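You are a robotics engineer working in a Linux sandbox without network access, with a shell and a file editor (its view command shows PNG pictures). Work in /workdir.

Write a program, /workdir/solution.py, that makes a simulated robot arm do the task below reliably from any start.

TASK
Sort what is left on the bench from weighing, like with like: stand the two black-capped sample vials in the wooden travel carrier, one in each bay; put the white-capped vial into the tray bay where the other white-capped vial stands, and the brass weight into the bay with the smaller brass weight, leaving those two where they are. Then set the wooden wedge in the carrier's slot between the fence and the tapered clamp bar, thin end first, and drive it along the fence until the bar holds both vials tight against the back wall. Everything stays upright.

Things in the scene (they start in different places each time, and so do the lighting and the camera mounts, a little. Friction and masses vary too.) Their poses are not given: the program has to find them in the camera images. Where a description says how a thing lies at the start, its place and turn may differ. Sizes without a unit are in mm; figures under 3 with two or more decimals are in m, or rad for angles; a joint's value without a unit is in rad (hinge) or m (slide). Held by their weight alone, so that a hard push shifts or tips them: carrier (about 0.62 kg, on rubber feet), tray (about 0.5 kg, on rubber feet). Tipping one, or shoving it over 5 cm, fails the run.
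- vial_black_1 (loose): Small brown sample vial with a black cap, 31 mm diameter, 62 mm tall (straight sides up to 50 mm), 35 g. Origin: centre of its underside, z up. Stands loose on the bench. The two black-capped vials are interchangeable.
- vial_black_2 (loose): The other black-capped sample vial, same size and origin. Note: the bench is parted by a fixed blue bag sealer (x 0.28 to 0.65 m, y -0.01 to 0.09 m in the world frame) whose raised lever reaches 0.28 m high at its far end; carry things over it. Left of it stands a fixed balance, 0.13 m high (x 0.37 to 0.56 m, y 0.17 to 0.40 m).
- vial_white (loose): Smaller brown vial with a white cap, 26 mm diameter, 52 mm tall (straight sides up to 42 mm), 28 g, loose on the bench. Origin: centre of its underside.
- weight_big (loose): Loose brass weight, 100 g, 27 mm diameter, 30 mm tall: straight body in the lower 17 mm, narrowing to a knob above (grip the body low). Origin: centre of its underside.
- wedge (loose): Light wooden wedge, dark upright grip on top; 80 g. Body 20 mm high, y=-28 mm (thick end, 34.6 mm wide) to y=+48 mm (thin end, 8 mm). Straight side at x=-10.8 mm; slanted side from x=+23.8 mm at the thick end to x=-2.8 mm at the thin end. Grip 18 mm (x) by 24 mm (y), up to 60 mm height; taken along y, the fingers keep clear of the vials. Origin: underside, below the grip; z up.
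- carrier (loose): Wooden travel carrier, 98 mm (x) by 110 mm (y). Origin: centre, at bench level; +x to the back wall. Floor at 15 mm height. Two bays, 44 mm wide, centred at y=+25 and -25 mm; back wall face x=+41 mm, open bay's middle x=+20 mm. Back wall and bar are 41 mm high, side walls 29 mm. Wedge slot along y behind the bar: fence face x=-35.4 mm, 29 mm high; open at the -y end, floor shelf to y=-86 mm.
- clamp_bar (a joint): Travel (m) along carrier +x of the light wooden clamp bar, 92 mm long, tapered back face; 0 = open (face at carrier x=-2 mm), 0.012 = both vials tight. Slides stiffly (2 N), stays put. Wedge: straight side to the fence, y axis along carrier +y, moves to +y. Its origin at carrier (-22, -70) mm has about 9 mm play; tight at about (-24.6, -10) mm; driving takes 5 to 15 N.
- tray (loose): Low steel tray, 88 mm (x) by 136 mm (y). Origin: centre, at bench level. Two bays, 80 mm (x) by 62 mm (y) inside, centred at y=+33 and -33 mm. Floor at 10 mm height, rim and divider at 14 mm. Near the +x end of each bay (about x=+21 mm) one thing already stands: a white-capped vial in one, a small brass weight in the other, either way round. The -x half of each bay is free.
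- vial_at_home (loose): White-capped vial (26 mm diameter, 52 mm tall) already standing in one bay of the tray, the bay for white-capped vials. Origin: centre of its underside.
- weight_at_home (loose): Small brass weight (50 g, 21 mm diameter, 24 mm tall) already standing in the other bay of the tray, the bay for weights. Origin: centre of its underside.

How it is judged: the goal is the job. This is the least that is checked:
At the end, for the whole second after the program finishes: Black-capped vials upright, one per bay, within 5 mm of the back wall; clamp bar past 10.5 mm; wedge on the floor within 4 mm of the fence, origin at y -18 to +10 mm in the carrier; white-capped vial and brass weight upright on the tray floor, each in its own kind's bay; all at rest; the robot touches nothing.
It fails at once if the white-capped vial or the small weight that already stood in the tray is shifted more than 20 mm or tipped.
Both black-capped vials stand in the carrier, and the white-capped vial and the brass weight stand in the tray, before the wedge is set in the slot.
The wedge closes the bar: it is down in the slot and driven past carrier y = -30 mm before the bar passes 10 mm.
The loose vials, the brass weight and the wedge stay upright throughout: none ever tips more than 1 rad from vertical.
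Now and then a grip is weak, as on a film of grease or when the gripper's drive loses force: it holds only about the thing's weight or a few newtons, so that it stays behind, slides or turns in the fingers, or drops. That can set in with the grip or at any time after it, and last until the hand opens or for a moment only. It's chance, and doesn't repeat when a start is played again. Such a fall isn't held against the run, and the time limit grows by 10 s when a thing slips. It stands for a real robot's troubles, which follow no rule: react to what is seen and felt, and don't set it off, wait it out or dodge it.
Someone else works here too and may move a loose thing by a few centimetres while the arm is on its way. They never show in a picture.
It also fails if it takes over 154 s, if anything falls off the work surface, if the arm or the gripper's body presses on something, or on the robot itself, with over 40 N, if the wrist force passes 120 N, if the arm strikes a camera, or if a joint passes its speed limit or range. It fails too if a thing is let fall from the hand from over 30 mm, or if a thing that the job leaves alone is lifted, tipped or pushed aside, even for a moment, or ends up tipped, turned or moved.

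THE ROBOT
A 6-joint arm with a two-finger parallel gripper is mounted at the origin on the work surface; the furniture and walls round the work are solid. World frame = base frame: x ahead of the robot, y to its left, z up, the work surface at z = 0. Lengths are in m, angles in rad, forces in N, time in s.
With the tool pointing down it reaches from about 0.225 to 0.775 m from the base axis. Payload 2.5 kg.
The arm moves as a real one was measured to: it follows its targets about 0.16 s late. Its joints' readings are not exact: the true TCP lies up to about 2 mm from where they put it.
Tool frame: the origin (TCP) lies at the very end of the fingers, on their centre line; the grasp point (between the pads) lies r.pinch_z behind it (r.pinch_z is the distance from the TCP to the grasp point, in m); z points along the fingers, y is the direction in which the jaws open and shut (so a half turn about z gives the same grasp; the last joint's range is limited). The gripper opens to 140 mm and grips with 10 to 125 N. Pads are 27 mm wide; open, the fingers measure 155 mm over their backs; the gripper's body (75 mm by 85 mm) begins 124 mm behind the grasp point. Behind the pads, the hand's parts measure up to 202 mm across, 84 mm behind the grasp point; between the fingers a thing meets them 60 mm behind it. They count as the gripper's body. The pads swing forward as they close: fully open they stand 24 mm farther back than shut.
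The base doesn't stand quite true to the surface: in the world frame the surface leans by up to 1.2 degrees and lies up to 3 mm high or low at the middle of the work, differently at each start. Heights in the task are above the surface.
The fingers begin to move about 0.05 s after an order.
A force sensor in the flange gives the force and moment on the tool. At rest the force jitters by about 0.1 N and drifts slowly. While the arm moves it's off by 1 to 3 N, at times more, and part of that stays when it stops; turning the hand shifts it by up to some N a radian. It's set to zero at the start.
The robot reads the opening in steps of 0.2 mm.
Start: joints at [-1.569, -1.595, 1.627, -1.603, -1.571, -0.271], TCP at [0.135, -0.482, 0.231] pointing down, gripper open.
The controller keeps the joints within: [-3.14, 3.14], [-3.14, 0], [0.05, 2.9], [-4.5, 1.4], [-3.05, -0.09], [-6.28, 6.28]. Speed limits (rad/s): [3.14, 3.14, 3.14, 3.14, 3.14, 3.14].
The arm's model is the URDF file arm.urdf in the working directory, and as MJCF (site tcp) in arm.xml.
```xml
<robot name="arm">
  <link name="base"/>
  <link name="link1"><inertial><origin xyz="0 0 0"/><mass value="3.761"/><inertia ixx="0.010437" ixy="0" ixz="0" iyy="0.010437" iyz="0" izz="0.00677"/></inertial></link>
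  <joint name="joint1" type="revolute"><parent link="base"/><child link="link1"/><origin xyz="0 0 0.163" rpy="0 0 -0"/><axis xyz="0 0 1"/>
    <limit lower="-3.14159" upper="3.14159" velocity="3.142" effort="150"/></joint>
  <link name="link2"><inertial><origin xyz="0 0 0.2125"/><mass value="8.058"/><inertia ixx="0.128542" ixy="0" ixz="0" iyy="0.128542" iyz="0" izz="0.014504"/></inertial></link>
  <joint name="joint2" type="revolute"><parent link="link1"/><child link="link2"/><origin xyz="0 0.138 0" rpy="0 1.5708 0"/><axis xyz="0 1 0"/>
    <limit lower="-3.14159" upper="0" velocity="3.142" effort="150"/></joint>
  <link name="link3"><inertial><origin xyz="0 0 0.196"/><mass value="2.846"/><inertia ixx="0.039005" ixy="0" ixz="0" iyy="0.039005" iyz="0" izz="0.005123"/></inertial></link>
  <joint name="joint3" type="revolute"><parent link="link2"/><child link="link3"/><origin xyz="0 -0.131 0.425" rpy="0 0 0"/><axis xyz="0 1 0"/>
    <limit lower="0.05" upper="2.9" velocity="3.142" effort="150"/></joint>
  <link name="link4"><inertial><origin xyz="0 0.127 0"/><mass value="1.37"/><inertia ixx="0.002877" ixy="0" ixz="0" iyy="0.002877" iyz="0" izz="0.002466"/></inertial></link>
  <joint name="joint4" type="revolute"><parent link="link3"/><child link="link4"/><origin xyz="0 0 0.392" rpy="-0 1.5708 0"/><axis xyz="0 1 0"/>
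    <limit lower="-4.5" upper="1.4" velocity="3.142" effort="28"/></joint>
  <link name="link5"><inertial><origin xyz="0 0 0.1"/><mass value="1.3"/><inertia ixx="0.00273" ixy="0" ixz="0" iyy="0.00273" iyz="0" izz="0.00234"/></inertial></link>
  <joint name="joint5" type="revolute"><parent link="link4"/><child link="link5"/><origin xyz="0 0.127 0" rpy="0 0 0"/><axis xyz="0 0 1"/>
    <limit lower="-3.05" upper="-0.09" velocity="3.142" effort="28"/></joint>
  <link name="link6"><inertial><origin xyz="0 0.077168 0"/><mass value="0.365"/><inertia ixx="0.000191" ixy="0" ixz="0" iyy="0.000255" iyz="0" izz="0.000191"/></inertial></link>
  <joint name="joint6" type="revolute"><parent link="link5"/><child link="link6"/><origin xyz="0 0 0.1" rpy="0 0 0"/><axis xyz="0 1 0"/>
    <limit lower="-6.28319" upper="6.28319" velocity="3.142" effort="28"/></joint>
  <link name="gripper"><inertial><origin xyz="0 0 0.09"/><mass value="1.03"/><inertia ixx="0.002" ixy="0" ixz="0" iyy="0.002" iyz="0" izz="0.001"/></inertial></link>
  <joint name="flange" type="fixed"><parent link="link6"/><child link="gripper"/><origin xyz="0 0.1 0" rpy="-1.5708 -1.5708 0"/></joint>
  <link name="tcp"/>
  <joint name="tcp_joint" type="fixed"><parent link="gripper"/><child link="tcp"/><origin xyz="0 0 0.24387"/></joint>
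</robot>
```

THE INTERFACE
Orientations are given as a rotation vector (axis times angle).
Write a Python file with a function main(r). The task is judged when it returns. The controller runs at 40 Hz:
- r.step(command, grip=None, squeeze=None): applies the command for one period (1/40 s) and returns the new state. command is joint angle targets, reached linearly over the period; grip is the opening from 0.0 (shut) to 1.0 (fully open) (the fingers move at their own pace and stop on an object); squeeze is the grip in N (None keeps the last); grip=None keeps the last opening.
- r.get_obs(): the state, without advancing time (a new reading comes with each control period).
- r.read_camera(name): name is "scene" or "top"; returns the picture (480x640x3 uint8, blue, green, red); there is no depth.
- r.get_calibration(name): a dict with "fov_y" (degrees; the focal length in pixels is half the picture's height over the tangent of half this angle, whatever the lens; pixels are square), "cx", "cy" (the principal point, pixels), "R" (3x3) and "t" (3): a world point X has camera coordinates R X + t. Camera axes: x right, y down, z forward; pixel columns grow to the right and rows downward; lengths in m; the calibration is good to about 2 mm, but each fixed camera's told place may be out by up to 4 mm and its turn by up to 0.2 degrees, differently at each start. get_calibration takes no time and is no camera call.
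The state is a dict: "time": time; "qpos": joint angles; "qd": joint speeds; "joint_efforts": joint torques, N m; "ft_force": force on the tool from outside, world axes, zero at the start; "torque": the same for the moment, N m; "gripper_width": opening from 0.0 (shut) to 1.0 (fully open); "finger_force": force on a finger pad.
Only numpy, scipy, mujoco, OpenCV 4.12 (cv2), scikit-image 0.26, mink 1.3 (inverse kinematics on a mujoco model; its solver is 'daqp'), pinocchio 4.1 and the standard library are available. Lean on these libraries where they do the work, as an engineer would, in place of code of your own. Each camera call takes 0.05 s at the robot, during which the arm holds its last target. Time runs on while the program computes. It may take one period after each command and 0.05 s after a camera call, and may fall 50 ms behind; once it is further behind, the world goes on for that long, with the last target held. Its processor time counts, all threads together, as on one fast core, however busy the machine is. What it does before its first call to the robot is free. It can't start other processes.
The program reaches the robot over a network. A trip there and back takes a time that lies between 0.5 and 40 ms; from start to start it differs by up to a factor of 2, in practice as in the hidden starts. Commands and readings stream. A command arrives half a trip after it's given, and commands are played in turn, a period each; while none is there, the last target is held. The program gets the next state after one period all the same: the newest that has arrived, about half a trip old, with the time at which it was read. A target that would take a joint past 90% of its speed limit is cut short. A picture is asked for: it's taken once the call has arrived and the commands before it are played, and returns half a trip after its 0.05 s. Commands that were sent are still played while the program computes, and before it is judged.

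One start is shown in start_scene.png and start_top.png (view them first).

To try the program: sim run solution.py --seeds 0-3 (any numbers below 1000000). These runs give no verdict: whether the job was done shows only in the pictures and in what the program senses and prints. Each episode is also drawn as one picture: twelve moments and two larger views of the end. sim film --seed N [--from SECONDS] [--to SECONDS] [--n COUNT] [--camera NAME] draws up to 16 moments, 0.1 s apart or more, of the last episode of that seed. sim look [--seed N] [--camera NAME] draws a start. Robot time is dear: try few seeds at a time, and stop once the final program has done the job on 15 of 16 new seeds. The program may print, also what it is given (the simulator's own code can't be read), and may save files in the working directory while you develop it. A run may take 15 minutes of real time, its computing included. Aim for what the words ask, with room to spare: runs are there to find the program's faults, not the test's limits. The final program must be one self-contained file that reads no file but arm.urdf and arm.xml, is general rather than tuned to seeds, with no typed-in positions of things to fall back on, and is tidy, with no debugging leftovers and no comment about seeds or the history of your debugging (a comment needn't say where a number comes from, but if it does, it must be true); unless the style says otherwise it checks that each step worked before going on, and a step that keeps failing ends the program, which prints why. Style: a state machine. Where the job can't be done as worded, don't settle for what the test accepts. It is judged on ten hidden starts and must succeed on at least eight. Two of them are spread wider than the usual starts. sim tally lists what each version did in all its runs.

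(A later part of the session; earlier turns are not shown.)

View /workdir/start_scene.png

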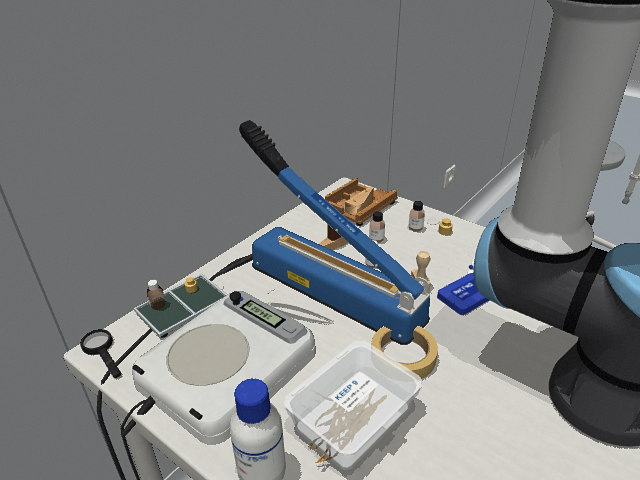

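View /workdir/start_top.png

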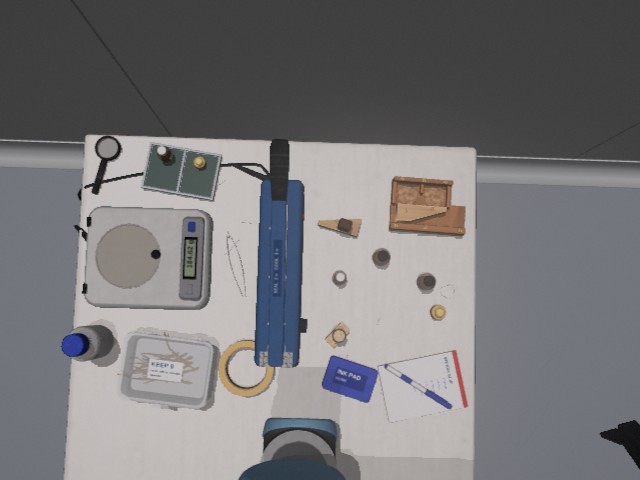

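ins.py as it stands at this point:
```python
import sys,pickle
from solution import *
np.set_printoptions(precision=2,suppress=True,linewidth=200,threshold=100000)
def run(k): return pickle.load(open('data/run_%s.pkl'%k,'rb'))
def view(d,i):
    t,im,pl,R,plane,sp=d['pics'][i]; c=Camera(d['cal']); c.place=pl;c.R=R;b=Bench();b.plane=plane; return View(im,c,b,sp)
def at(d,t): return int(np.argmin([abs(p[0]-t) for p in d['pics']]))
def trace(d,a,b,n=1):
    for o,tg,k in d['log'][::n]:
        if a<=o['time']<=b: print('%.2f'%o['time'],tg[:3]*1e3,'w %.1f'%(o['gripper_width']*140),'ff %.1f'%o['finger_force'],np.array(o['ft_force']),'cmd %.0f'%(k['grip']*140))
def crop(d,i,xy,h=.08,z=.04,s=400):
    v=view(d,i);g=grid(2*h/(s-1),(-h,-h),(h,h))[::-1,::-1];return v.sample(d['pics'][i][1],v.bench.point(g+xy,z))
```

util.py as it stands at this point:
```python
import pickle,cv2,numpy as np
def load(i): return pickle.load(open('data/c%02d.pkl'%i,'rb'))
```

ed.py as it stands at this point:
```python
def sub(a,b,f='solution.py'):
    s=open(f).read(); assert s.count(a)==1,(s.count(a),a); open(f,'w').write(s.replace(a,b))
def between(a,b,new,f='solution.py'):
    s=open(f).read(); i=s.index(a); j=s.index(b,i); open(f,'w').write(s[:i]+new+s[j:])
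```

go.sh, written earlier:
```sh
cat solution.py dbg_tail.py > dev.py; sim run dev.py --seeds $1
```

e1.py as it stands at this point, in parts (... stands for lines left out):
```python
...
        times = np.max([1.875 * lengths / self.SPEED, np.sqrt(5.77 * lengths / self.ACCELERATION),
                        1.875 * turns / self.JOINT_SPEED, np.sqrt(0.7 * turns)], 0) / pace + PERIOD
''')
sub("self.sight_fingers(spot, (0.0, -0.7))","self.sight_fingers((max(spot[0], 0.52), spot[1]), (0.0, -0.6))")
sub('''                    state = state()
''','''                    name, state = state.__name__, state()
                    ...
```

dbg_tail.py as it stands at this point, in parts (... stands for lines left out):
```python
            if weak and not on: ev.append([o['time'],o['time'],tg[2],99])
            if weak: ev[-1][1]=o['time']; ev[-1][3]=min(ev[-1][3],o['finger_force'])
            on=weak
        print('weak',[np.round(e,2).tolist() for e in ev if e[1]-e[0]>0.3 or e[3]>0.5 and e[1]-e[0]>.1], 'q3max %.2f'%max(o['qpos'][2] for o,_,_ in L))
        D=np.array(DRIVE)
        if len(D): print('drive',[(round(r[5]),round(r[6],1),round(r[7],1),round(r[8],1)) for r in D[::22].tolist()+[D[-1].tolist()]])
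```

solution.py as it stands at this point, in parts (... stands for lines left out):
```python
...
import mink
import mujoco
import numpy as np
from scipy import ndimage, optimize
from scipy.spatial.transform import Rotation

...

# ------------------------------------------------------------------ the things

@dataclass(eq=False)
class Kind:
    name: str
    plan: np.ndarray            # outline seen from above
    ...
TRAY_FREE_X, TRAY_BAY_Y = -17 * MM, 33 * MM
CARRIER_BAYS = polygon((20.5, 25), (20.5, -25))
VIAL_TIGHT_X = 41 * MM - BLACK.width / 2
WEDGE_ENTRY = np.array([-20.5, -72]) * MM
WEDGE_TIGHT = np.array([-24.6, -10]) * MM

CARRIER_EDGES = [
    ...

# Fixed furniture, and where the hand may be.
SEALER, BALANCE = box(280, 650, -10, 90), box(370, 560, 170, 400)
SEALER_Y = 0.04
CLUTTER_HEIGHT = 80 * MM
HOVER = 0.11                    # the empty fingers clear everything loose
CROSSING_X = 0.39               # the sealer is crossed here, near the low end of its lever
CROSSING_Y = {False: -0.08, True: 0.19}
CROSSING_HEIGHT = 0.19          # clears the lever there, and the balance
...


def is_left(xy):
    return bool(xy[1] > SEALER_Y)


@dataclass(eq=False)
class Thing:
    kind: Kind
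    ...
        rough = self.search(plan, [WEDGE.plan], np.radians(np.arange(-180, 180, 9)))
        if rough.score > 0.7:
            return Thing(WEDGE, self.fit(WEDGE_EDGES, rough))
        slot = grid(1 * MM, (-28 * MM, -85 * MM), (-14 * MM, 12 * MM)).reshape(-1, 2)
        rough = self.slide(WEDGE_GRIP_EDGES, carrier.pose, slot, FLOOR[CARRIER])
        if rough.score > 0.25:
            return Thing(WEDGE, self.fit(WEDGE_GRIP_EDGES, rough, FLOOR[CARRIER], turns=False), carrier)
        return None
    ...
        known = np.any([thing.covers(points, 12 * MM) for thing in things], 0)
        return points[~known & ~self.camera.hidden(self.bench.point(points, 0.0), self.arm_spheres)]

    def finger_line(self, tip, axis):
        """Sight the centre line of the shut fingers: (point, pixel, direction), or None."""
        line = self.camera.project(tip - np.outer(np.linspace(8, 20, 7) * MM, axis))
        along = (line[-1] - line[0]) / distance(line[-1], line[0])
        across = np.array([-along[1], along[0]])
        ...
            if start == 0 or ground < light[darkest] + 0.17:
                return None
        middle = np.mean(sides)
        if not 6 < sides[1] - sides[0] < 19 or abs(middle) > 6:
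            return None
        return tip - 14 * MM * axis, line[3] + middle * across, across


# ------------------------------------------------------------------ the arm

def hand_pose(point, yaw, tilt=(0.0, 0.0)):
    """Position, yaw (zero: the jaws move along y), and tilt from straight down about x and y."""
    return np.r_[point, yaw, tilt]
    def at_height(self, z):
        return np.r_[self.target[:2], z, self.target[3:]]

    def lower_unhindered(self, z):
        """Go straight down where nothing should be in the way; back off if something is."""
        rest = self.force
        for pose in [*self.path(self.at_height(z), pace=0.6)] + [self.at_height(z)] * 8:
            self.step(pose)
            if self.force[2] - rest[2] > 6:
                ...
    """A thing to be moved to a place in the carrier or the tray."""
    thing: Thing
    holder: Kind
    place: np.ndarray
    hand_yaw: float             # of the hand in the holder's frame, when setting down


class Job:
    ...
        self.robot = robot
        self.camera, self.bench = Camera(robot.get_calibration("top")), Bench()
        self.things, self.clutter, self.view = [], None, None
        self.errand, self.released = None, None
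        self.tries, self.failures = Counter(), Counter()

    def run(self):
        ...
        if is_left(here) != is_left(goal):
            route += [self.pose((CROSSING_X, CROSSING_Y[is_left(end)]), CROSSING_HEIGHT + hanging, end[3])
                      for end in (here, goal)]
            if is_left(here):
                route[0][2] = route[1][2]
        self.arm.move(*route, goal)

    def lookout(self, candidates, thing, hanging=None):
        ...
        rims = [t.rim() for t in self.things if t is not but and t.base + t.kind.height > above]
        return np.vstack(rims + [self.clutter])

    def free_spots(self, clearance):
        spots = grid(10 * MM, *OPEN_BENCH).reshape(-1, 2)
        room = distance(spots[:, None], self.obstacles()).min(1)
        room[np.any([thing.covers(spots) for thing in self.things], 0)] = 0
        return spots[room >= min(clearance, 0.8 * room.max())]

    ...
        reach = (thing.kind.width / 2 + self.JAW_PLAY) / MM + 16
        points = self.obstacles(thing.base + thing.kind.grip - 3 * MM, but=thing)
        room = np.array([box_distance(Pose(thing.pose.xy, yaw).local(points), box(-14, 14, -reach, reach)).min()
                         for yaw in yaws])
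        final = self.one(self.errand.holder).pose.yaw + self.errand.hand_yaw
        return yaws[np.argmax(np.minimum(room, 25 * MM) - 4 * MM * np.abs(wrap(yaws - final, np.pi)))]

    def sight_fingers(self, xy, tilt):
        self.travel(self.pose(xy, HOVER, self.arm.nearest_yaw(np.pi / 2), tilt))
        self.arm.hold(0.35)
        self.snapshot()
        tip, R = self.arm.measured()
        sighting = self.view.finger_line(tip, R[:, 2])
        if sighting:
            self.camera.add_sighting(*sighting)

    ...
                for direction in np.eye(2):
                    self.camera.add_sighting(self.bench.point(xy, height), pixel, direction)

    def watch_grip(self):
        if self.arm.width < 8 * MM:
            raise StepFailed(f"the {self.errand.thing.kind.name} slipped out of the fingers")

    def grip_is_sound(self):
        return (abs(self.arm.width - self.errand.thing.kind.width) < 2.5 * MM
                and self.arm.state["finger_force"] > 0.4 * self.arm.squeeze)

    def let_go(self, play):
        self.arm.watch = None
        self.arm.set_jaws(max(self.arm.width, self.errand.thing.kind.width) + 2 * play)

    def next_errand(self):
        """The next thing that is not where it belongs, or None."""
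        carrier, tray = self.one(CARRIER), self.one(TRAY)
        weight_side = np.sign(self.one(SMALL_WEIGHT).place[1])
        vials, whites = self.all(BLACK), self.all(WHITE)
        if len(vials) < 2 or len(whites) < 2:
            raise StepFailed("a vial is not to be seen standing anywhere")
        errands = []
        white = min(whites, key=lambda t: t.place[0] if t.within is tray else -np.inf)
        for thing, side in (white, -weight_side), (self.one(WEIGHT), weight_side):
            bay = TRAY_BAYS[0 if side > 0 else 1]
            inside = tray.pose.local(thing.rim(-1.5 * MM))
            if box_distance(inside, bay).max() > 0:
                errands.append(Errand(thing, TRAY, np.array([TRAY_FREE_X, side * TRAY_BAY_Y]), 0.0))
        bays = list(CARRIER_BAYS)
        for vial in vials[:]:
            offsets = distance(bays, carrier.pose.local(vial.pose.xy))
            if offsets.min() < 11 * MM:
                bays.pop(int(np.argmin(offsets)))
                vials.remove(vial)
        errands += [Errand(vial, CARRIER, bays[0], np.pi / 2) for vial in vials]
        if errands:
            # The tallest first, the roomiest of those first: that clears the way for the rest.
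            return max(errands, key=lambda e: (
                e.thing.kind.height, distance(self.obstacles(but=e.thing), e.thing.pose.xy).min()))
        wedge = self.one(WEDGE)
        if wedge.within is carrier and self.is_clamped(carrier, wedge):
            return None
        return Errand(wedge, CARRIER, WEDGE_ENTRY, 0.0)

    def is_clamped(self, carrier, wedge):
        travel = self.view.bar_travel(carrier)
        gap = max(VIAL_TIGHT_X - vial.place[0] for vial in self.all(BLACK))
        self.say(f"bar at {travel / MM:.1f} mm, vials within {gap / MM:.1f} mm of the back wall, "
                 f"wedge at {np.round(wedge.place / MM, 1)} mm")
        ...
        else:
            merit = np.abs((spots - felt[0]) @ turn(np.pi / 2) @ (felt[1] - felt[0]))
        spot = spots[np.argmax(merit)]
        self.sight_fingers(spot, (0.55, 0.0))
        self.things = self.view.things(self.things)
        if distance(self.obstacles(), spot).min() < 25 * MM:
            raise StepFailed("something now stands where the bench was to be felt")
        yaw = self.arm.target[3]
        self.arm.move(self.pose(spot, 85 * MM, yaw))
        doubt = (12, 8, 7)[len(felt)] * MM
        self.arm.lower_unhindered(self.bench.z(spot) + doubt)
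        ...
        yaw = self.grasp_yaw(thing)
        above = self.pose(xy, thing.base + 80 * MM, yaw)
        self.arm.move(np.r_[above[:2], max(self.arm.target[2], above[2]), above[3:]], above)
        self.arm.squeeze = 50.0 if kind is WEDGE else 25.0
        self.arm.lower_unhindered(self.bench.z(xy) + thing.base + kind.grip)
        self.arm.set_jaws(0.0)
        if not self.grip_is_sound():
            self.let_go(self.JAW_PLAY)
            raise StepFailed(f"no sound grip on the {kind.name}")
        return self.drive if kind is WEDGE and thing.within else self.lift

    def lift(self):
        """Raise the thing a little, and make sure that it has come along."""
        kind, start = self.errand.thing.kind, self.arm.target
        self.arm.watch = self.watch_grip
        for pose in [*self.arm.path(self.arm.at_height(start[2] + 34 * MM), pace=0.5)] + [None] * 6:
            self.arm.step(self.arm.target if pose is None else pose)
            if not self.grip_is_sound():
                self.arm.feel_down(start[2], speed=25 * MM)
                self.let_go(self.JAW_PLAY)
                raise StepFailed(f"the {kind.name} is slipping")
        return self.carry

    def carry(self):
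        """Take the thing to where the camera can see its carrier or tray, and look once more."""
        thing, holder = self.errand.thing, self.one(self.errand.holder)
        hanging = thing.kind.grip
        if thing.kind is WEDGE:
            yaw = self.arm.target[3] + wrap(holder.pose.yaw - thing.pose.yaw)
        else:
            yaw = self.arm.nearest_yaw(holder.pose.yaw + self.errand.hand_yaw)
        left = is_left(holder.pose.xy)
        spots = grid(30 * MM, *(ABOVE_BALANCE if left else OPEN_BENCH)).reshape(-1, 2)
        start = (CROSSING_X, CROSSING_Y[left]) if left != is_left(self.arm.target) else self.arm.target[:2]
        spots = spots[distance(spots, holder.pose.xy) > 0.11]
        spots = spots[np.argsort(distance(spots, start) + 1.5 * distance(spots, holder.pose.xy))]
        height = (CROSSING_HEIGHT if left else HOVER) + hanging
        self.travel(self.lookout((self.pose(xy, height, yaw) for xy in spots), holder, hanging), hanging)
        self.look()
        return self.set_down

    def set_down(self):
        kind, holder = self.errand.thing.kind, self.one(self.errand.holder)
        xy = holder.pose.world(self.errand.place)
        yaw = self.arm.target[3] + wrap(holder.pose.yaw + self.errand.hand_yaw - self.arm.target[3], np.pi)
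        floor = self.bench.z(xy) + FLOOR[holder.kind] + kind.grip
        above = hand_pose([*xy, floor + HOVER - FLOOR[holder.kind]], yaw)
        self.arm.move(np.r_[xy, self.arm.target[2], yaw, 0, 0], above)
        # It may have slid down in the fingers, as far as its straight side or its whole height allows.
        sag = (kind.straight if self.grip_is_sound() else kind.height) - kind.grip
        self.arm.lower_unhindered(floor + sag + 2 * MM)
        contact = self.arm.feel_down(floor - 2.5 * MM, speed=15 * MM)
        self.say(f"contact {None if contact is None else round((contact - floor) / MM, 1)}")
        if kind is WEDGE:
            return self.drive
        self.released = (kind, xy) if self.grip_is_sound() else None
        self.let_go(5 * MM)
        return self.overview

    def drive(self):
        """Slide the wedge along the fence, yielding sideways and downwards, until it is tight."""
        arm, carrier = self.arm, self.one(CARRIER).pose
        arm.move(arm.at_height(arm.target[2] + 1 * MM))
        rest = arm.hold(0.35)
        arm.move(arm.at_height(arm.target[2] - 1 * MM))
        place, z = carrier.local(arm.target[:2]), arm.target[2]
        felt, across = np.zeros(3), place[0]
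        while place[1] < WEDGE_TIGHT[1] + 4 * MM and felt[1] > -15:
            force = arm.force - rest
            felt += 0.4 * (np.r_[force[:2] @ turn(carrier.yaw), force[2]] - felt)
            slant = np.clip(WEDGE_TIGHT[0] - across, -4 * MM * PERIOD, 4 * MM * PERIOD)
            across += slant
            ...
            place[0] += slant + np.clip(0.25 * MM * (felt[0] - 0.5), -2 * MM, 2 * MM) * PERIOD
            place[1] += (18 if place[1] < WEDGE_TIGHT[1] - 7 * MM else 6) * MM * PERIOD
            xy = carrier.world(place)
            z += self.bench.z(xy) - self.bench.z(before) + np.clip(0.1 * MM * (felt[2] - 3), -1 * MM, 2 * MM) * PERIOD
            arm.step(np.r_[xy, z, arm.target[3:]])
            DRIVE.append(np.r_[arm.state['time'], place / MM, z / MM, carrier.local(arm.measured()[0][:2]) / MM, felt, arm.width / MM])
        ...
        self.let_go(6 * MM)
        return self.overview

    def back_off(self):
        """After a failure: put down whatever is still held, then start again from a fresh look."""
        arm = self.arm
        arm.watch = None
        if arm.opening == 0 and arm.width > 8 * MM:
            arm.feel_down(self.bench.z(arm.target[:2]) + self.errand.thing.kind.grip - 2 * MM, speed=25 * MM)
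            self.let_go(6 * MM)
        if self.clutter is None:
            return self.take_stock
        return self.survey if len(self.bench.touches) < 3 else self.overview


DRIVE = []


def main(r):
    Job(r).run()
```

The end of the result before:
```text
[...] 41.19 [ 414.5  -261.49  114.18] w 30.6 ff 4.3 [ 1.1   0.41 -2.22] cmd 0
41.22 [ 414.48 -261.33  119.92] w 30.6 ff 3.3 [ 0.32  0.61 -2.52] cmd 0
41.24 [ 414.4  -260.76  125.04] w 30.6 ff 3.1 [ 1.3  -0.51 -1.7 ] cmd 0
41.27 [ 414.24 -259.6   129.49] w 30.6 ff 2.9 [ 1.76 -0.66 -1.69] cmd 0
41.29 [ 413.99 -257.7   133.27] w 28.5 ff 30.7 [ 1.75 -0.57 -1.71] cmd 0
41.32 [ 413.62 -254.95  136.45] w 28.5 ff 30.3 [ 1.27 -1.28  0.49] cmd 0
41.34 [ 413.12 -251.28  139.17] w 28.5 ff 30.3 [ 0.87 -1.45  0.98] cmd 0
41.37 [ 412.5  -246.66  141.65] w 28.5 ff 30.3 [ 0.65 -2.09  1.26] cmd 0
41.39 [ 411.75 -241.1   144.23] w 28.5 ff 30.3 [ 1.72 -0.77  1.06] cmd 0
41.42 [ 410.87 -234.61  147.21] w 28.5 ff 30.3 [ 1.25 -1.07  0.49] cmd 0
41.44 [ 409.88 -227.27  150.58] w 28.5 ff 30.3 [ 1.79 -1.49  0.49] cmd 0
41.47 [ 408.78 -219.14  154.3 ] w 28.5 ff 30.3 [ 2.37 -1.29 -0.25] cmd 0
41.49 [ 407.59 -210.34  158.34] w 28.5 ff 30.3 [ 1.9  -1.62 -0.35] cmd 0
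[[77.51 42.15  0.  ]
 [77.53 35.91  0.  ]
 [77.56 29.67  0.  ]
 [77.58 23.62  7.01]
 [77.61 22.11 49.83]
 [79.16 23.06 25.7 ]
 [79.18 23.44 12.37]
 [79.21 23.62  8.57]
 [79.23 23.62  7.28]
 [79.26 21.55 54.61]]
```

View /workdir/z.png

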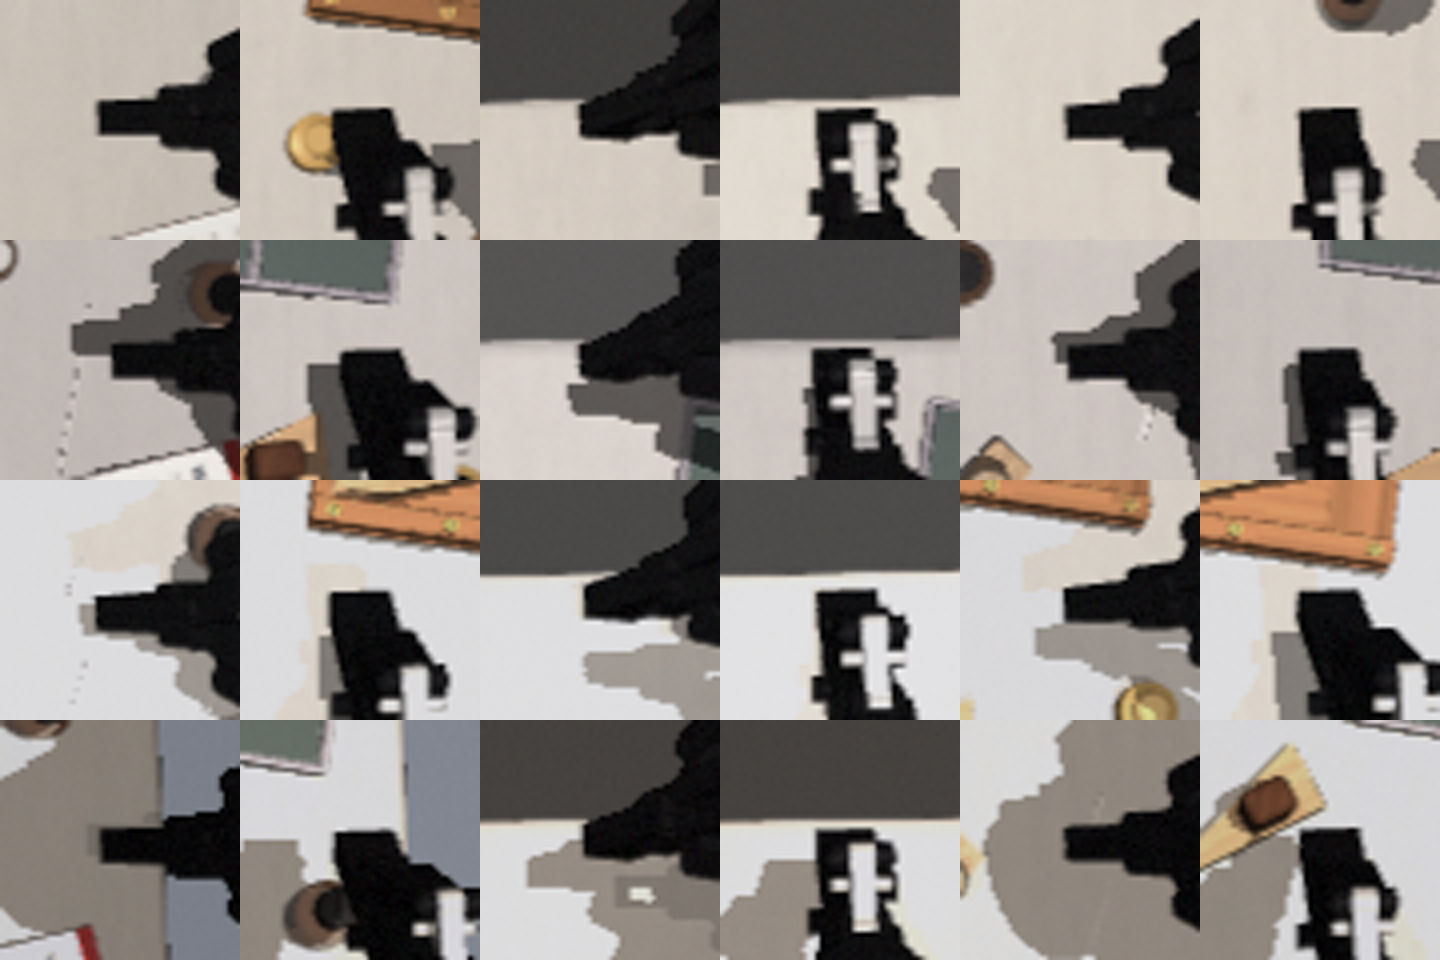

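```bash
cd /workdir; python3 -c "
from ins import *
from util import load
import pickle
tiles=[]
for k in (341,82761,43766):
  d=run(k);i=len(d['pics'])-1;v=view(d,i);row=[]
  for z in (.27,):
    g=grid(.0005,(.50,-.03),(.70,.11))[::-1,::-1];im=v.sample(d['pics'][i][1],v.bench.point(g,z));im=cv2.convertScaleAbs(im,alpha=1.6)
    for y in range(-2,11,2): im[::4,int((.11-y*.01)/.0005)]=(0,255,255) if y!=4 else (0,0,255)
    for x in range(52,70,2): im[int((.70-x*.01)/.0005),::8]=(0,255,255)
    tiles.append(im)
# side view of the sealer on the plane y=.04
d=load(5);c=Camera(d['scene_cal']);g=grid(.001,(0,.2),(.4,.76));P=np.stack([g[::-1,:,1],np.full(g.shape[:2],.04),g[::-1,:,0]],-1)
s=cv2.remap(d['scene'][0],c.project(P).astype(np.float32),None,1);s[::50,::4]=(0,255,255);s[::4,::50]=(0,255,255);tiles.append(s)
top=np.hstack(tiles)
log,pics,ct,cs=pickle.load(open('data/exp1.pkl','rb'));c=Camera(cs);row=[]
for i,(x,y,z) in ((4,(.5,-.2,.1)),(5,(.52,-.13,.1)),(8,(.52,-.13,.1))):
  g=grid(.00075,(0,-.15),(.3,.15));P=np.stack([np.full(g.shape[:2],x),y-g[::-1,:,1],z+g[::-1,:,0]],-1)
  s=cv2.remap(pics[i][1],c.project(P).astype(np.float32),None,1);s=cv2.convertScaleAbs(s,alpha=1.6);s[::40,::4]=(0,255,255);s[::4,::40]=(0,255,255);row.append(s)
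b=np.hstack(row);b=np.pad(b,((0,0),(0,top.shape[1]-b.shape[1]),(0,0)));cv2.imwrite('z.png',np.vstack([top,b]))
"
```

View /workdir/z.png

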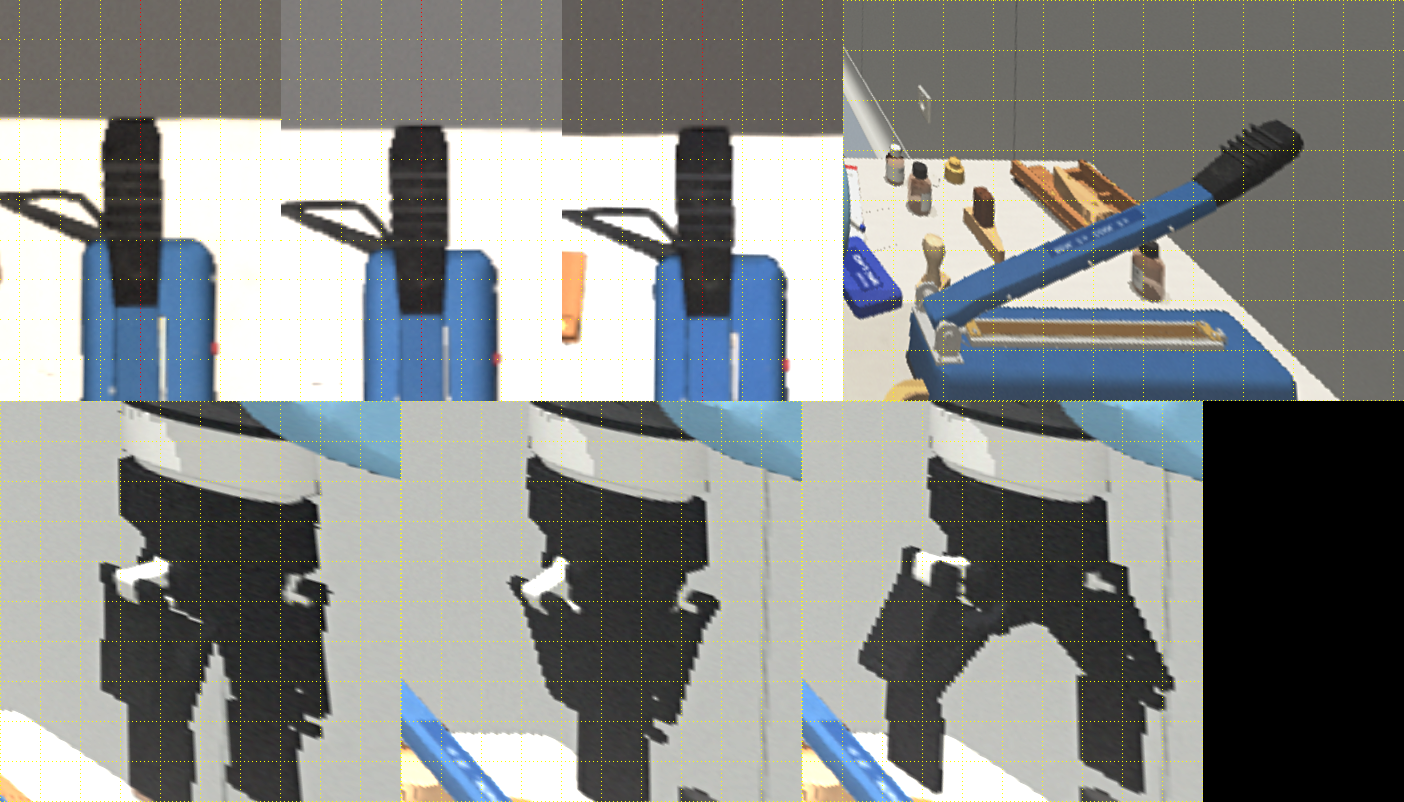

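```bash
cd /workdir; cat > e1.py <<'E'
from ed import *
sub('''WEDGE_ENTRY = np.array([-20.5, -72]) * MM
''','''WEDGE_ENTRY = polygon((-20.5, -72), (-22.2, -58))       # where it may be set in the slot, roomiest first
''')
sub('''SEALER_Y = 0.04
''','''LEVER_Y, LEVER_HALF_WIDTH = 0.041, 0.015
''')
sub("xy[1] > SEALER_Y","xy[1] > LEVER_Y")
sub("CROSSING_X = 0.39 ","CROSSING_X = 0.38 ")
sub('''@dataclass(eq=False)
class Thing:''','''def lever_clearance(xy, yaw):
    """Sideways gap between the sealer's lever and the knuckles of a hand that points down."""
    knuckles = np.maximum(68 * MM * np.abs(np.cos(yaw)) + 15 * MM * np.abs(np.sin(yaw)), 45 * MM)
    return np.abs(xy[..., 1] - LEVER_Y) - LEVER_HALF_WIDTH - knuckles


@dataclass(eq=False)
class Thing:''')
# finger line
sub("def finger_line(self, tip, axis):","def finger_line(self, tip, R):")
sub("line = self.camera.project(tip - np.outer(np.linspace(8, 20, 7) * MM, axis))","points = tip - np.outer(np.linspace(6, 18, 7) * MM, R[:, 2])\n        line = self.camera.project(points)")
between('''        if not 6 < sides''','''

# ------------------------------------------------------------------ the arm''','''        section = self.camera.project(points[3] + box(-13.5, 13.5, -7.5, 7.5) @ R[:, :2].T) @ across
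        if abs(sides[1] - sides[0] - np.ptp(section)) > 2.5 or abs(middle) > 6:
            return None
        return points[3], line[3] + middle * across, across
''')
sub('''        tip, R = self.arm.measured()
        sighting = self.view.finger_line(tip, R[:, 2])
''','''        sighting = self.view.finger_line(*self.arm.measured())
''')
sub("self.sight_fingers(spot, (0.55, 0.0))","self.sight_fingers((min(spot[0], 0.60), spot[1]), (0.55, 0.0))")
sub("self.sight_fingers((max(spot[0], 0.52), spot[1]), (0.0, -0.6))","self.sight_fingers((np.clip(spot[0], 0.50, 0.55), spot[1]), (0.0, -0.65))")
sub("        self.arm.move(self.pose(spot, 85 * MM, yaw))","        self.arm.move(self.pose(spot, HOVER, yaw))")
sub("def lower_unhindered(self, z):","def lower_unhindered(self, z, pace=0.6):")
sub("self.path(self.at_height(z), pace=0.6)] + [self.at_height(z)] * 8:","self.path(self.at_height(z), pace=pace)] + [self.at_height(z)] * 8:")
sub('''    place: np.ndarray
    hand_yaw: float             # of the hand in the holder's frame, when setting down
''','''    places: np.ndarray          # in the holder's frame: the best place, or a line that starts there
    hand_yaw: float             # of the hand in the holder's frame, when setting down
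    slipped: bool = False       # the grip was felt to give on the way
    doubted: bool = False       # it has once met something above the floor
''')
sub('''errands.append(Errand(thing, TRAY, np.array([TRAY_FREE_X, side * TRAY_BAY_Y]), 0.0))''',
'''away = 1 if is_left(tray.pose.xy) else -1
                middle = np.array([TRAY_FREE_X, side * TRAY_BAY_Y])
                errands.append(Errand(thing, TRAY, np.array([middle, middle + (0, away * 8 * MM)]), 0.0))''')
sub("Errand(vial, CARRIER, bays[0], np.pi / 2)","Errand(vial, CARRIER, np.array(bays[:1]), np.pi / 2)")
sub('''                         for yaw in yaws])
        final''','''                         for yaw in yaws])
        room = np.minimum(room, lever_clearance(thing.pose.xy, yaws))
        final''')
between('''    def watch_grip''','''    def let_go''','''    def grip_is_sound(self):
        return (abs(self.arm.width - self.errand.thing.kind.width) < 3.5 * MM
                and self.arm.state["finger_force"] > 0.6 * self.arm.squeeze)

    def is_holding(self):
        return self.errand is not None and self.arm.opening == 0 and self.arm.width > 8 * MM

    def is_above_start(self):
        return distance(self.arm.target[:2], self.errand.thing.pose.xy) < 3 * MM

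    def has_room_below(self):
        """Could the thing in the hand be put straight down from here?"""
        thing, xy = self.errand.thing, self.arm.target[:2]
        if self.is_above_start():
            return True
        others = [t for t in self.things if t is not thing]
        return (box_distance(xy, np.array(OPEN_BENCH)) < 5 * MM and not any(t.covers(xy) for t in others)
                and distance(self.obstacles(but=thing), xy).min() > (55 if thing.kind is WEDGE else 42) * MM)

    def watch_grip(self):
        """Stop as soon as the thing is lost, or if its grip has given and it can be put down."""
        name = self.errand.thing.kind.name
        if not self.is_holding():
            raise StepFailed(f"the {name} slipped out of the fingers")
        if not self.grip_is_sound():
            self.errand.slipped = True
            if self.may_stop and self.has_room_below():
                raise StepFailed(f"the {name} is slipping")

    def lower_held(self, floor, pace, speed):
        """Bring the thing in the hand down on a floor; gives how much too early it touched."""
        kind = self.errand.thing.kind
        # It may have slid down as far as its straight side allows, or hang by its cap or knob.
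        by_the_top = self.arm.width < kind.width - 3.5 * MM
        highest = floor + (kind.height if by_the_top else kind.straight) + 2 * MM
        if self.arm.target[2] > highest:
            self.arm.lower_unhindered(highest, pace)
        contact = self.arm.feel_down(floor + kind.grip - 2 * MM, speed)
        return 0.0 if contact is None else contact - floor - kind.grip

''')
sub('''        self.errand, self.released = None, None
''','''        self.errand, self.released, self.may_stop = None, None, False
''')
sub('''    def free_spots(self, clearance):
        spots = grid(10 * MM, *OPEN_BENCH).reshape(-1, 2)
        room = distance(spots[:, None], self.obstacles()).min(1)
''','''    def free_spots(self, clearance):
        spots = grid(10 * MM, *OPEN_BENCH).reshape(-1, 2)
        room = spatial.KDTree(self.obstacles()).query(spots)[0]
''')
sub("import ndimage, optimize","import ndimage, optimize, spatial")
sub('''        self.arm.watch = None
        self.arm.set_jaws(max''','''        self.arm.watch = None
        self.arm.set_jaws(max''')
between('''    def lift(self):''','''    def drive(self):''','''    def lift(self):
        """Raise the thing slowly at first, so that it has not far to fall if it stays behind."""
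        self.arm.watch, self.may_stop = self.watch_grip, True
        self.arm.move(self.arm.at_height(self.arm.target[2] + 34 * MM), pace=0.5)
        self.arm.hold(0.1)
        return self.carry

    def carry(self):
        """Set off, and on the way make sure of where the carrier or tray now stands."""
        thing, holder = self.errand.thing, self.one(self.errand.holder)
        here, hanging = self.arm.target, thing.kind.grip
        if thing.kind is WEDGE:
            yaw = here[3] + wrap(holder.pose.yaw - thing.pose.yaw) * self.is_above_start()
        else:
            yaw = self.arm.nearest_yaw(holder.pose.yaw + self.errand.hand_yaw)
        left = is_left(here)
        if left != is_left(holder.pose.xy):
            candidates = [self.pose((CROSSING_X, CROSSING_Y[left]), CROSSING_HEIGHT + hanging, yaw)]
        else:
            spots = grid(30 * MM, *(ABOVE_BALANCE if left else OPEN_BENCH)).reshape(-1, 2)
            spots = spots[distance(spots, holder.pose.xy) > 0.11]
            spots = spots[np.argsort(distance(spots, here[:2]) + 1.5 * distance(spots, holder.pose.xy))]
            candidates = (self.pose(xy, (CROSSING_HEIGHT if left else HOVER) + hanging, yaw) for xy in spots)
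        self.travel(self.lookout(candidates, holder, hanging), hanging)
        self.arm.hold(0.1)
        self.snapshot()
        seen = self.view.carrier() if holder.kind is CARRIER else self.view.tray()
        if seen is None:
            raise StepFailed(f"the {holder.kind.name} is not to be seen")
        holder.pose = seen.pose
        return self.set_down

    def set_down(self):
        errand, arm = self.errand, self.arm
        kind, holder = errand.thing.kind, self.one(errand.holder)
        yaw = arm.target[3] + wrap(holder.pose.yaw + errand.hand_yaw - arm.target[3], np.pi)
        places = holder.pose.world(np.linspace(errand.places[0], errand.places[-1], 8))
        xy = places[np.argmax(np.minimum(lever_clearance(places, yaw), 12 * MM))]
        height = (CROSSING_HEIGHT if is_left(xy) else HOVER) + kind.grip
        self.travel(self.pose(xy, height, yaw), kind.grip)
        self.may_stop = False
        early = self.lower_held(self.bench.z(xy) + FLOOR[holder.kind], pace=0.7, speed=15 * MM)
        self.say(f"contact {early / MM:.1f}")
        if early > 10 * MM and not (errand.slipped or errand.doubted):
            self.say(f"the {kind.name} met something above the floor; looking again")
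            errand.doubted = self.may_stop = True
            return self.carry
        shifted = errand.slipped or early > 2 * MM
        if kind is WEDGE and not shifted:
            return self.drive
        self.released = None if shifted else (kind, xy)
        self.let_go(4 * MM)
        if kind is WEDGE:       # let it settle flat on the floor, and take it afresh
            arm.move(arm.at_height(self.bench.z(xy) + FLOOR[CARRIER] + kind.grip))
            arm.hold(0.2)
            return self.close
        return self.overview

''')
between('''        self.arm.squeeze = 50.0''','''    def lift''','''        self.arm.lower_unhindered(self.bench.z(xy) + thing.base + kind.grip)
        return self.close

    def close(self):
        kind = self.errand.thing.kind
        self.arm.squeeze = 50.0 if kind is WEDGE else 25.0
        self.arm.set_jaws(0.0)
        if not self.grip_is_sound():
            self.let_go(6 * MM)
            raise StepFailed(f"no sound grip on the {kind.name}")
        in_slot = kind is WEDGE and self.one(CARRIER).covers(self.arm.target[:2]) and self.is_in_slot()
        return self.drive if in_slot else self.lift

''')
sub('''        in_slot = kind is WEDGE and self.one(CARRIER).covers(self.arm.target[:2]) and self.is_in_slot()
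''','''        in_slot = kind is WEDGE and box_distance(self.one(CARRIER).pose.local(self.arm.target[:2]), WEDGE_SLOT) == 0
''')
sub('''WEDGE_TIGHT =''','''WEDGE_SLOT = box(-29, -13, -85, 12)                     # where its origin can be in the carrier
WEDGE_TIGHT =''')
sub("slot = grid(1 * MM, (-28 * MM, -85 * MM), (-14 * MM, 12 * MM)).reshape(-1, 2)","slot = grid(1 * MM, WEDGE_SLOT[0] + MM, WEDGE_SLOT[2] - MM).reshape(-1, 2)")
sub("if rough.score > 0.25:","if rough.score > 0.4:")
between('''    def back_off''','''DRIVE = []''','''    def back_off(self):
        """After a failure: free the hand if need be, then start again from a fresh look."""
        self.arm.watch = None
        if self.is_holding():
            return self.put_aside
        if self.clutter is None:
            return self.take_stock
        return self.survey if len(self.bench.touches) < 3 else self.overview

    def put_aside(self):
        """Stand the thing in the hand on the nearest free piece of bench."""
        arm, thing = self.arm, self.errand.thing
        arm.watch, self.may_stop = self.watch_grip, False
        if not self.has_room_below():
            spots = self.free_spots(55 * MM)
            spot = spots[np.argmin(distance(spots, arm.target[:2]))]
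            self.travel(self.pose(spot, HOVER + thing.kind.grip, arm.target[3]), thing.kind.grip)
        floor = self.bench.z(arm.target[:2]) + (thing.base if self.is_above_start() else 0.0)
        self.lower_held(floor, pace=1.3, speed=25 * MM)
        self.let_go(6 * MM)
        return self.overview


''')
sub('''            if is_left(here):
                route[0][2] = route[1][2]
        self.arm.move(*route, goal)''','''        if is_left(here):
            route[0][2] = max(route[0][2], self.bench.z(here[:2]) + CROSSING_HEIGHT + hanging)
        self.arm.move(*route, goal)''')
sub("WEDGE_TIGHT[1] + 4 * MM and","WEDGE_TIGHT[1] + 3 * MM and")
sub("(felt[2] - 3)","(felt[2] - 7)")
sub('''        arm, carrier = self.arm, self.one(CARRIER).pose
''','''        arm, carrier = self.arm, self.one(CARRIER).pose
        arm.watch = None
''')
E
python3 e1.py; sed -i 's/or e\[3\]>0.5 and e\[1\]-e\[0\]>.1\]/]/; s/if e\[1\]-e\[0\]>0.3 /if e[0]>20 and e[3]>0.1 and e[1]-e[0]>.04/' dbg_tail.py; tail -12 dbg_tail.py; time bash go.sh 6-11
```

```text
        cal=r.get_calibration('top'); key='%d'%(abs(cal['t'][0])*1e7)
        print('key',key)
        _p.dump(dict(log=rec.log,pics=rec.pics,cal=cal,drive=globals().get('DRIVE')),open('data/run_%s.pkl'%key,'wb'))
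        L=rec.log; ev=[]; on=False
        for o,tg,k in L:
            weak=k['grip']==0 and o['gripper_width']>0.05 and o['finger_force']<0.6*k['squeeze']
            if weak and not on: ev.append([o['time'],o['time'],tg[2],99])
            if weak: ev[-1][1]=o['time']; ev[-1][3]=min(ev[-1][3],o['finger_force'])
            on=weak
        print('weak',[np.round(e,2).tolist() for e in ev if e[0]>20 and e[3]>0.1 and e[1]-e[0]>.04], 'q3max %.2f'%max(o['qpos'][2] for o,_,_ in L))
        D=np.array(DRIVE)
        if len(D): print('drive',[(round(r[5]),round(r[6],1),round(r[7],1),round(r[8],1)) for r in D[::22].tolist()+[D[-1].tolist()]])
seed 6: ran (90.77 s, 4.63 s of it while the program computed)
  peaks (forces smoothed over 0.04 s; joint_speed as a share of its limit): {'wrist_N': 33.13, 'joint_speed': 0.6}
  printed:
      23.2 s  fetching the black-capped vial
      32.3 s  contact 0.5
      34.2 s  fetching the black-capped vial
      43.1 s  contact 0.5
      44.9 s  fetching the white-capped vial
      56.5 s  contact 0.4
      59.5 s  fetching the brass weight
      69.2 s  contact 0.5
      72.2 s  fetching the wedge
      81.8 s  contact 0.6
      87.2 s  wedge driven with 6 N
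      89.0 s  bar at 11.8 mm, vials within 0.7 mm of the back wall, wedge at [-24. -10.] mm
      89.0 s  done: everything is sorted and the vials are clamped
    sight -0.9 -0.7 -0.6 0.0 0.2 0.1 -0.2 0.1 0.1 0.2 -0.5 0.5 plane [-0.0149  0.0035  0.0016]
    key 229895
    weak [] q3max 2.52
    drive [(-72, -0.1, -0.1, 0.0), (-65, -0.2, -1.4, 3.7), (-55, 0.4, -2.2, 5.2), (-45, 0.0, -3.0, 5.6), (-36, -0.2, -5.0, 6.0), (-26, 0.2, -4.6, 6.2), (-17, 0.4, -5.1, 6.3), (-14, 0.4, -5.0, 6.6), (-10, 0.3, -4.9, 6.8), (-9, -0.3, -6.4, 6.4)]
seed 7: ran (103.07 s, 5.57 s of it while the program computed)
  peaks (forces smoothed over 0.04 s; joint_speed as a share of its limit): {'wrist_N': 33.91, 'joint_speed': 0.6}
  printed:
      23.5 s  fetching the black-capped vial
      35.0 s  contact 0.8
      38.0 s  fetching the black-capped vial
      48.3 s  contact 0.6
      51.2 s  fetching the white-capped vial
      61.7 s  contact 0.4
      63.5 s  fetching the brass weight
      72.0 s  contact 0.5
      73.9 s  fetching the wedge
      78.8 s  carry: the wedge is slipping
      82.3 s  fetching the wedge
      93.1 s  contact 0.9
      98.4 s  wedge driven with 7 N
     101.3 s  bar at 11.8 mm, vials within 0.7 mm of the back wall, wedge at [-24.2  -9.3] mm
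     101.3 s  done: everything is sorted and the vials are clamped
    sight -1.3 0.4 -0.5 0.1 0.3 0.1 0.8 0.6 -0.1 0.3 0.0 -0.2 plane [0.0085 0.0159 0.0003]
    key 172823
    weak [[78.77, 78.89, 0.14, 6.19]] q3max 2.52
    drive [(-70, 0.1, -0.1, 0.0), (-63, 0.4, -1.5, 2.9), (-53, 0.1, -2.4, 4.6), (-43, -0.7, -3.8, 6.4), (-33, -0.7, -4.9, 6.6), (-23, 0.2, -4.6, 6.6), (-16, 0.3, -5.1, 6.5), (-13, 0.5, -4.8, 6.7), (-10, -0.1, -7.1, 7.7), (-9, 0.1, -7.1, 7.2)]
seed 8: ran (90.87 s, 4.88 s of it while the program computed)
  peaks (forces smoothed over 0.04 s; joint_speed as a share of its limit): {'wrist_N': 28.39, 'joint_speed': 0.59}; upsets: ['vial_black_1 was moved 16 mm at 3.5 s']
  printed:
      23.0 s  fetching the black-capped vial
      32.4 s  contact 0.5
      34.3 s  fetching the black-capped vial
      43.1 s  contact 0.4
      44.9 s  fetching the white-capped vial
      56.4 s  contact 0.2
      59.4 s  fetching the brass weight
      69.6 s  contact 0.2
      72.6 s  fetching the wedge
      82.0 s  contact 0.5
      87.4 s  wedge driven with 5 N
      89.2 s  bar at 11.8 mm, vials within 0.1 mm of the back wall, wedge at [-24.1 -10.5] mm
      89.2 s  done: everything is sorted and the vials are clamped
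    sight 0.3 -0.2 -0.1 0.0 -0.2 0.0 -0.1 0.1 0.4 0.1 -0.6 0.2 plane [-0.0077 -0.0009 -0.001 ]
    key 27002
    weak [] q3max 2.52
    drive [(-72, 0.0, -0.1, 0.0), (-65, 0.4, -1.1, 3.2), (-55, 0.4, -1.4, 4.1), (-45, 0.2, -1.7, 5.3), (-36, -0.4, -3.7, 6.2), (-26, 0.1, -3.8, 6.0), (-17, -0.0, -3.8, 6.2), (-14, 0.2, -4.1, 5.8), (-10, 0.3, -4.0, 6.9), (-9, -0.1, -5.5, 6.9)]
seed 9: ran (106.51 s, 6.31 s of it while the program computed)
  peaks (forces smoothed over 0.04 s; joint_speed as a share of its limit): {'wrist_N': 22.98, 'joint_speed': 0.6}; upsets: ['vial_black_1 was moved 22 mm at 1.7 s']
  printed:
      23.2 s  fetching the black-capped vial
      27.4 s  lift: the black-capped vial is slipping
      29.9 s  fetching the black-capped vial
      40.4 s  contact 0.4
      43.4 s  fetching the black-capped vial
      53.7 s  contact 0.1
      56.7 s  fetching the white-capped vial
      67.1 s  contact 0.3
      69.0 s  fetching the brass weight
      72.8 s  lift: the brass weight is slipping
      75.0 s  fetching the brass weight
      83.7 s  contact 0.3
      85.6 s  fetching the wedge
      96.4 s  contact 0.5
     101.9 s  wedge driven with 6 N
     104.8 s  bar at 11.8 mm, vials within -1.1 mm of the back wall, wedge at [-24.   -9.3] mm
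     104.8 s  done: everything is sorted and the vials are clamped
    sight -3.3 1.1 -0.5 -0.0 -0.0 0.0 0.4 -0.1 0.1 0.0 -0.2 -0.0 plane [-0.0136 -0.007  -0.0016]
    key 75614
    weak [[27.36, 27.46, 0.05, 3.23], [72.84, 73.44, 0.01, 2.82]] q3max 2.46
    drive [(-72, -0.1, 0.0, 0.1), (-65, 0.5, -1.3, 3.3), (-55, 1.4, -2.1, 4.0), (-45, 1.2, -2.1, 5.4), (-35, -0.5, -4.1, 6.8), (-26, 0.1, -4.0, 6.6), (-17, 0.2, -4.4, 6.6), (-14, 0.2, -4.5, 6.4), (-10, 0.3, -4.4, 6.7), (-9, -0.1, -6.0, 6.8)]
seed 10: ran (90.65 s, 4.65 s of it while the program computed)
  peaks (forces smoothed over 0.04 s; joint_speed as a share of its limit): {'wrist_N': 32.56, 'joint_speed': 0.59}
  printed:
      22.7 s  fetching the black-capped vial
      32.1 s  contact 0.5
      33.8 s  fetching the black-capped vial
      42.9 s  contact 0.0
      44.6 s  fetching the white-capped vial
      56.1 s  contact 0.3
      59.1 s  fetching the brass weight
      69.3 s  contact 0.5
      72.3 s  fetching the wedge
      81.8 s  contact 0.6
      87.2 s  wedge driven with 5 N
      88.9 s  bar at 12.2 mm, vials within 0.0 mm of the back wall, wedge at [-23.8 -10.3] mm
      88.9 s  done: everything is sorted and the vials are clamped
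    sight -0.2 -0.5 0.4 -0.1 0.1 0.4 0.3 0.1 0.0 plane [-0.0145  0.0077  0.0008]
    key 89934
    weak [[42.51, 42.93, 0.04, 2.77]] q3max 2.42
    drive [(-72, -0.0, 0.1, 0.1), (-65, 0.4, -1.1, 3.4), (-55, 0.5, -1.1, 4.5), (-45, 0.6, -2.1, 5.4), (-35, -0.2, -3.4, 6.2), (-26, -0.3, -4.1, 6.5), (-17, 0.4, -4.1, 6.5), (-14, 0.2, -3.9, 6.9), (-10, 0.2, -4.3, 6.7), (-9, 0.0, -5.5, 6.9)]
seed 11: ran (91.22 s, 4.79 s of it while the program computed)
  peaks (forces smoothed over 0.04 s; joint_speed as a share of its limit): {'wrist_N': 37.07, 'joint_speed': 0.6}
  printed:
      23.1 s  fetching the black-capped vial
      32.4 s  contact 0.5
      34.4 s  fetching the black-capped vial
      43.4 s  contact 0.5
      45.3 s  fetching the white-capped vial
      57.0 s  contact 0.4
      60.0 s  fetching the brass weight
      69.9 s  contact 0.5
      72.9 s  fetching the wedge
      82.2 s  contact 0.6
      87.7 s  wedge driven with 6 N
      89.5 s  bar at 11.8 mm, vials within 0.8 mm of the back wall, wedge at [-23.7  -9.9] mm
      89.5 s  done: everything is sorted and the vials are clamped
    sight 2.6 -0.0 0.1 0.2 0.2 -0.0 0.3 -0.3 0.0 -0.3 0.1 plane [ 0.0069 -0.0066 -0.0039]
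    key 51051
    weak [] q3max 2.53
    drive [(-72, -0.0, -0.1, 0.1), (-65, 0.7, -1.2, 3.2), (-55, 0.1, -1.6, 4.8), (-45, 0.0, -2.1, 6.3), (-35, -0.7, -3.9, 6.4), (-26, -0.3, -4.0, 5.7), (-17, 0.0, -3.8, 6.7), (-14, 0.3, -4.2, 6.5), (-10, 0.5, -4.7, 6.8), (-9, 0.3, -5.7, 6.8)]
seed 6 drawn, picture: /workdir/pics/film_41_6.png
seed 7 drawn, picture: /workdir/pics/film_41_7.png
seed 8 drawn, picture: /workdir/pics/film_41_8.png
seed 9 drawn, picture: /workdir/pics/film_41_9.png
seed 10 drawn, picture: /workdir/pics/film_41_10.png
seed 11 drawn, picture: /workdir/pics/film_41_11.png
6 run

real	4m41.697s
user	0m0.042s
sys	0m0.004s
```

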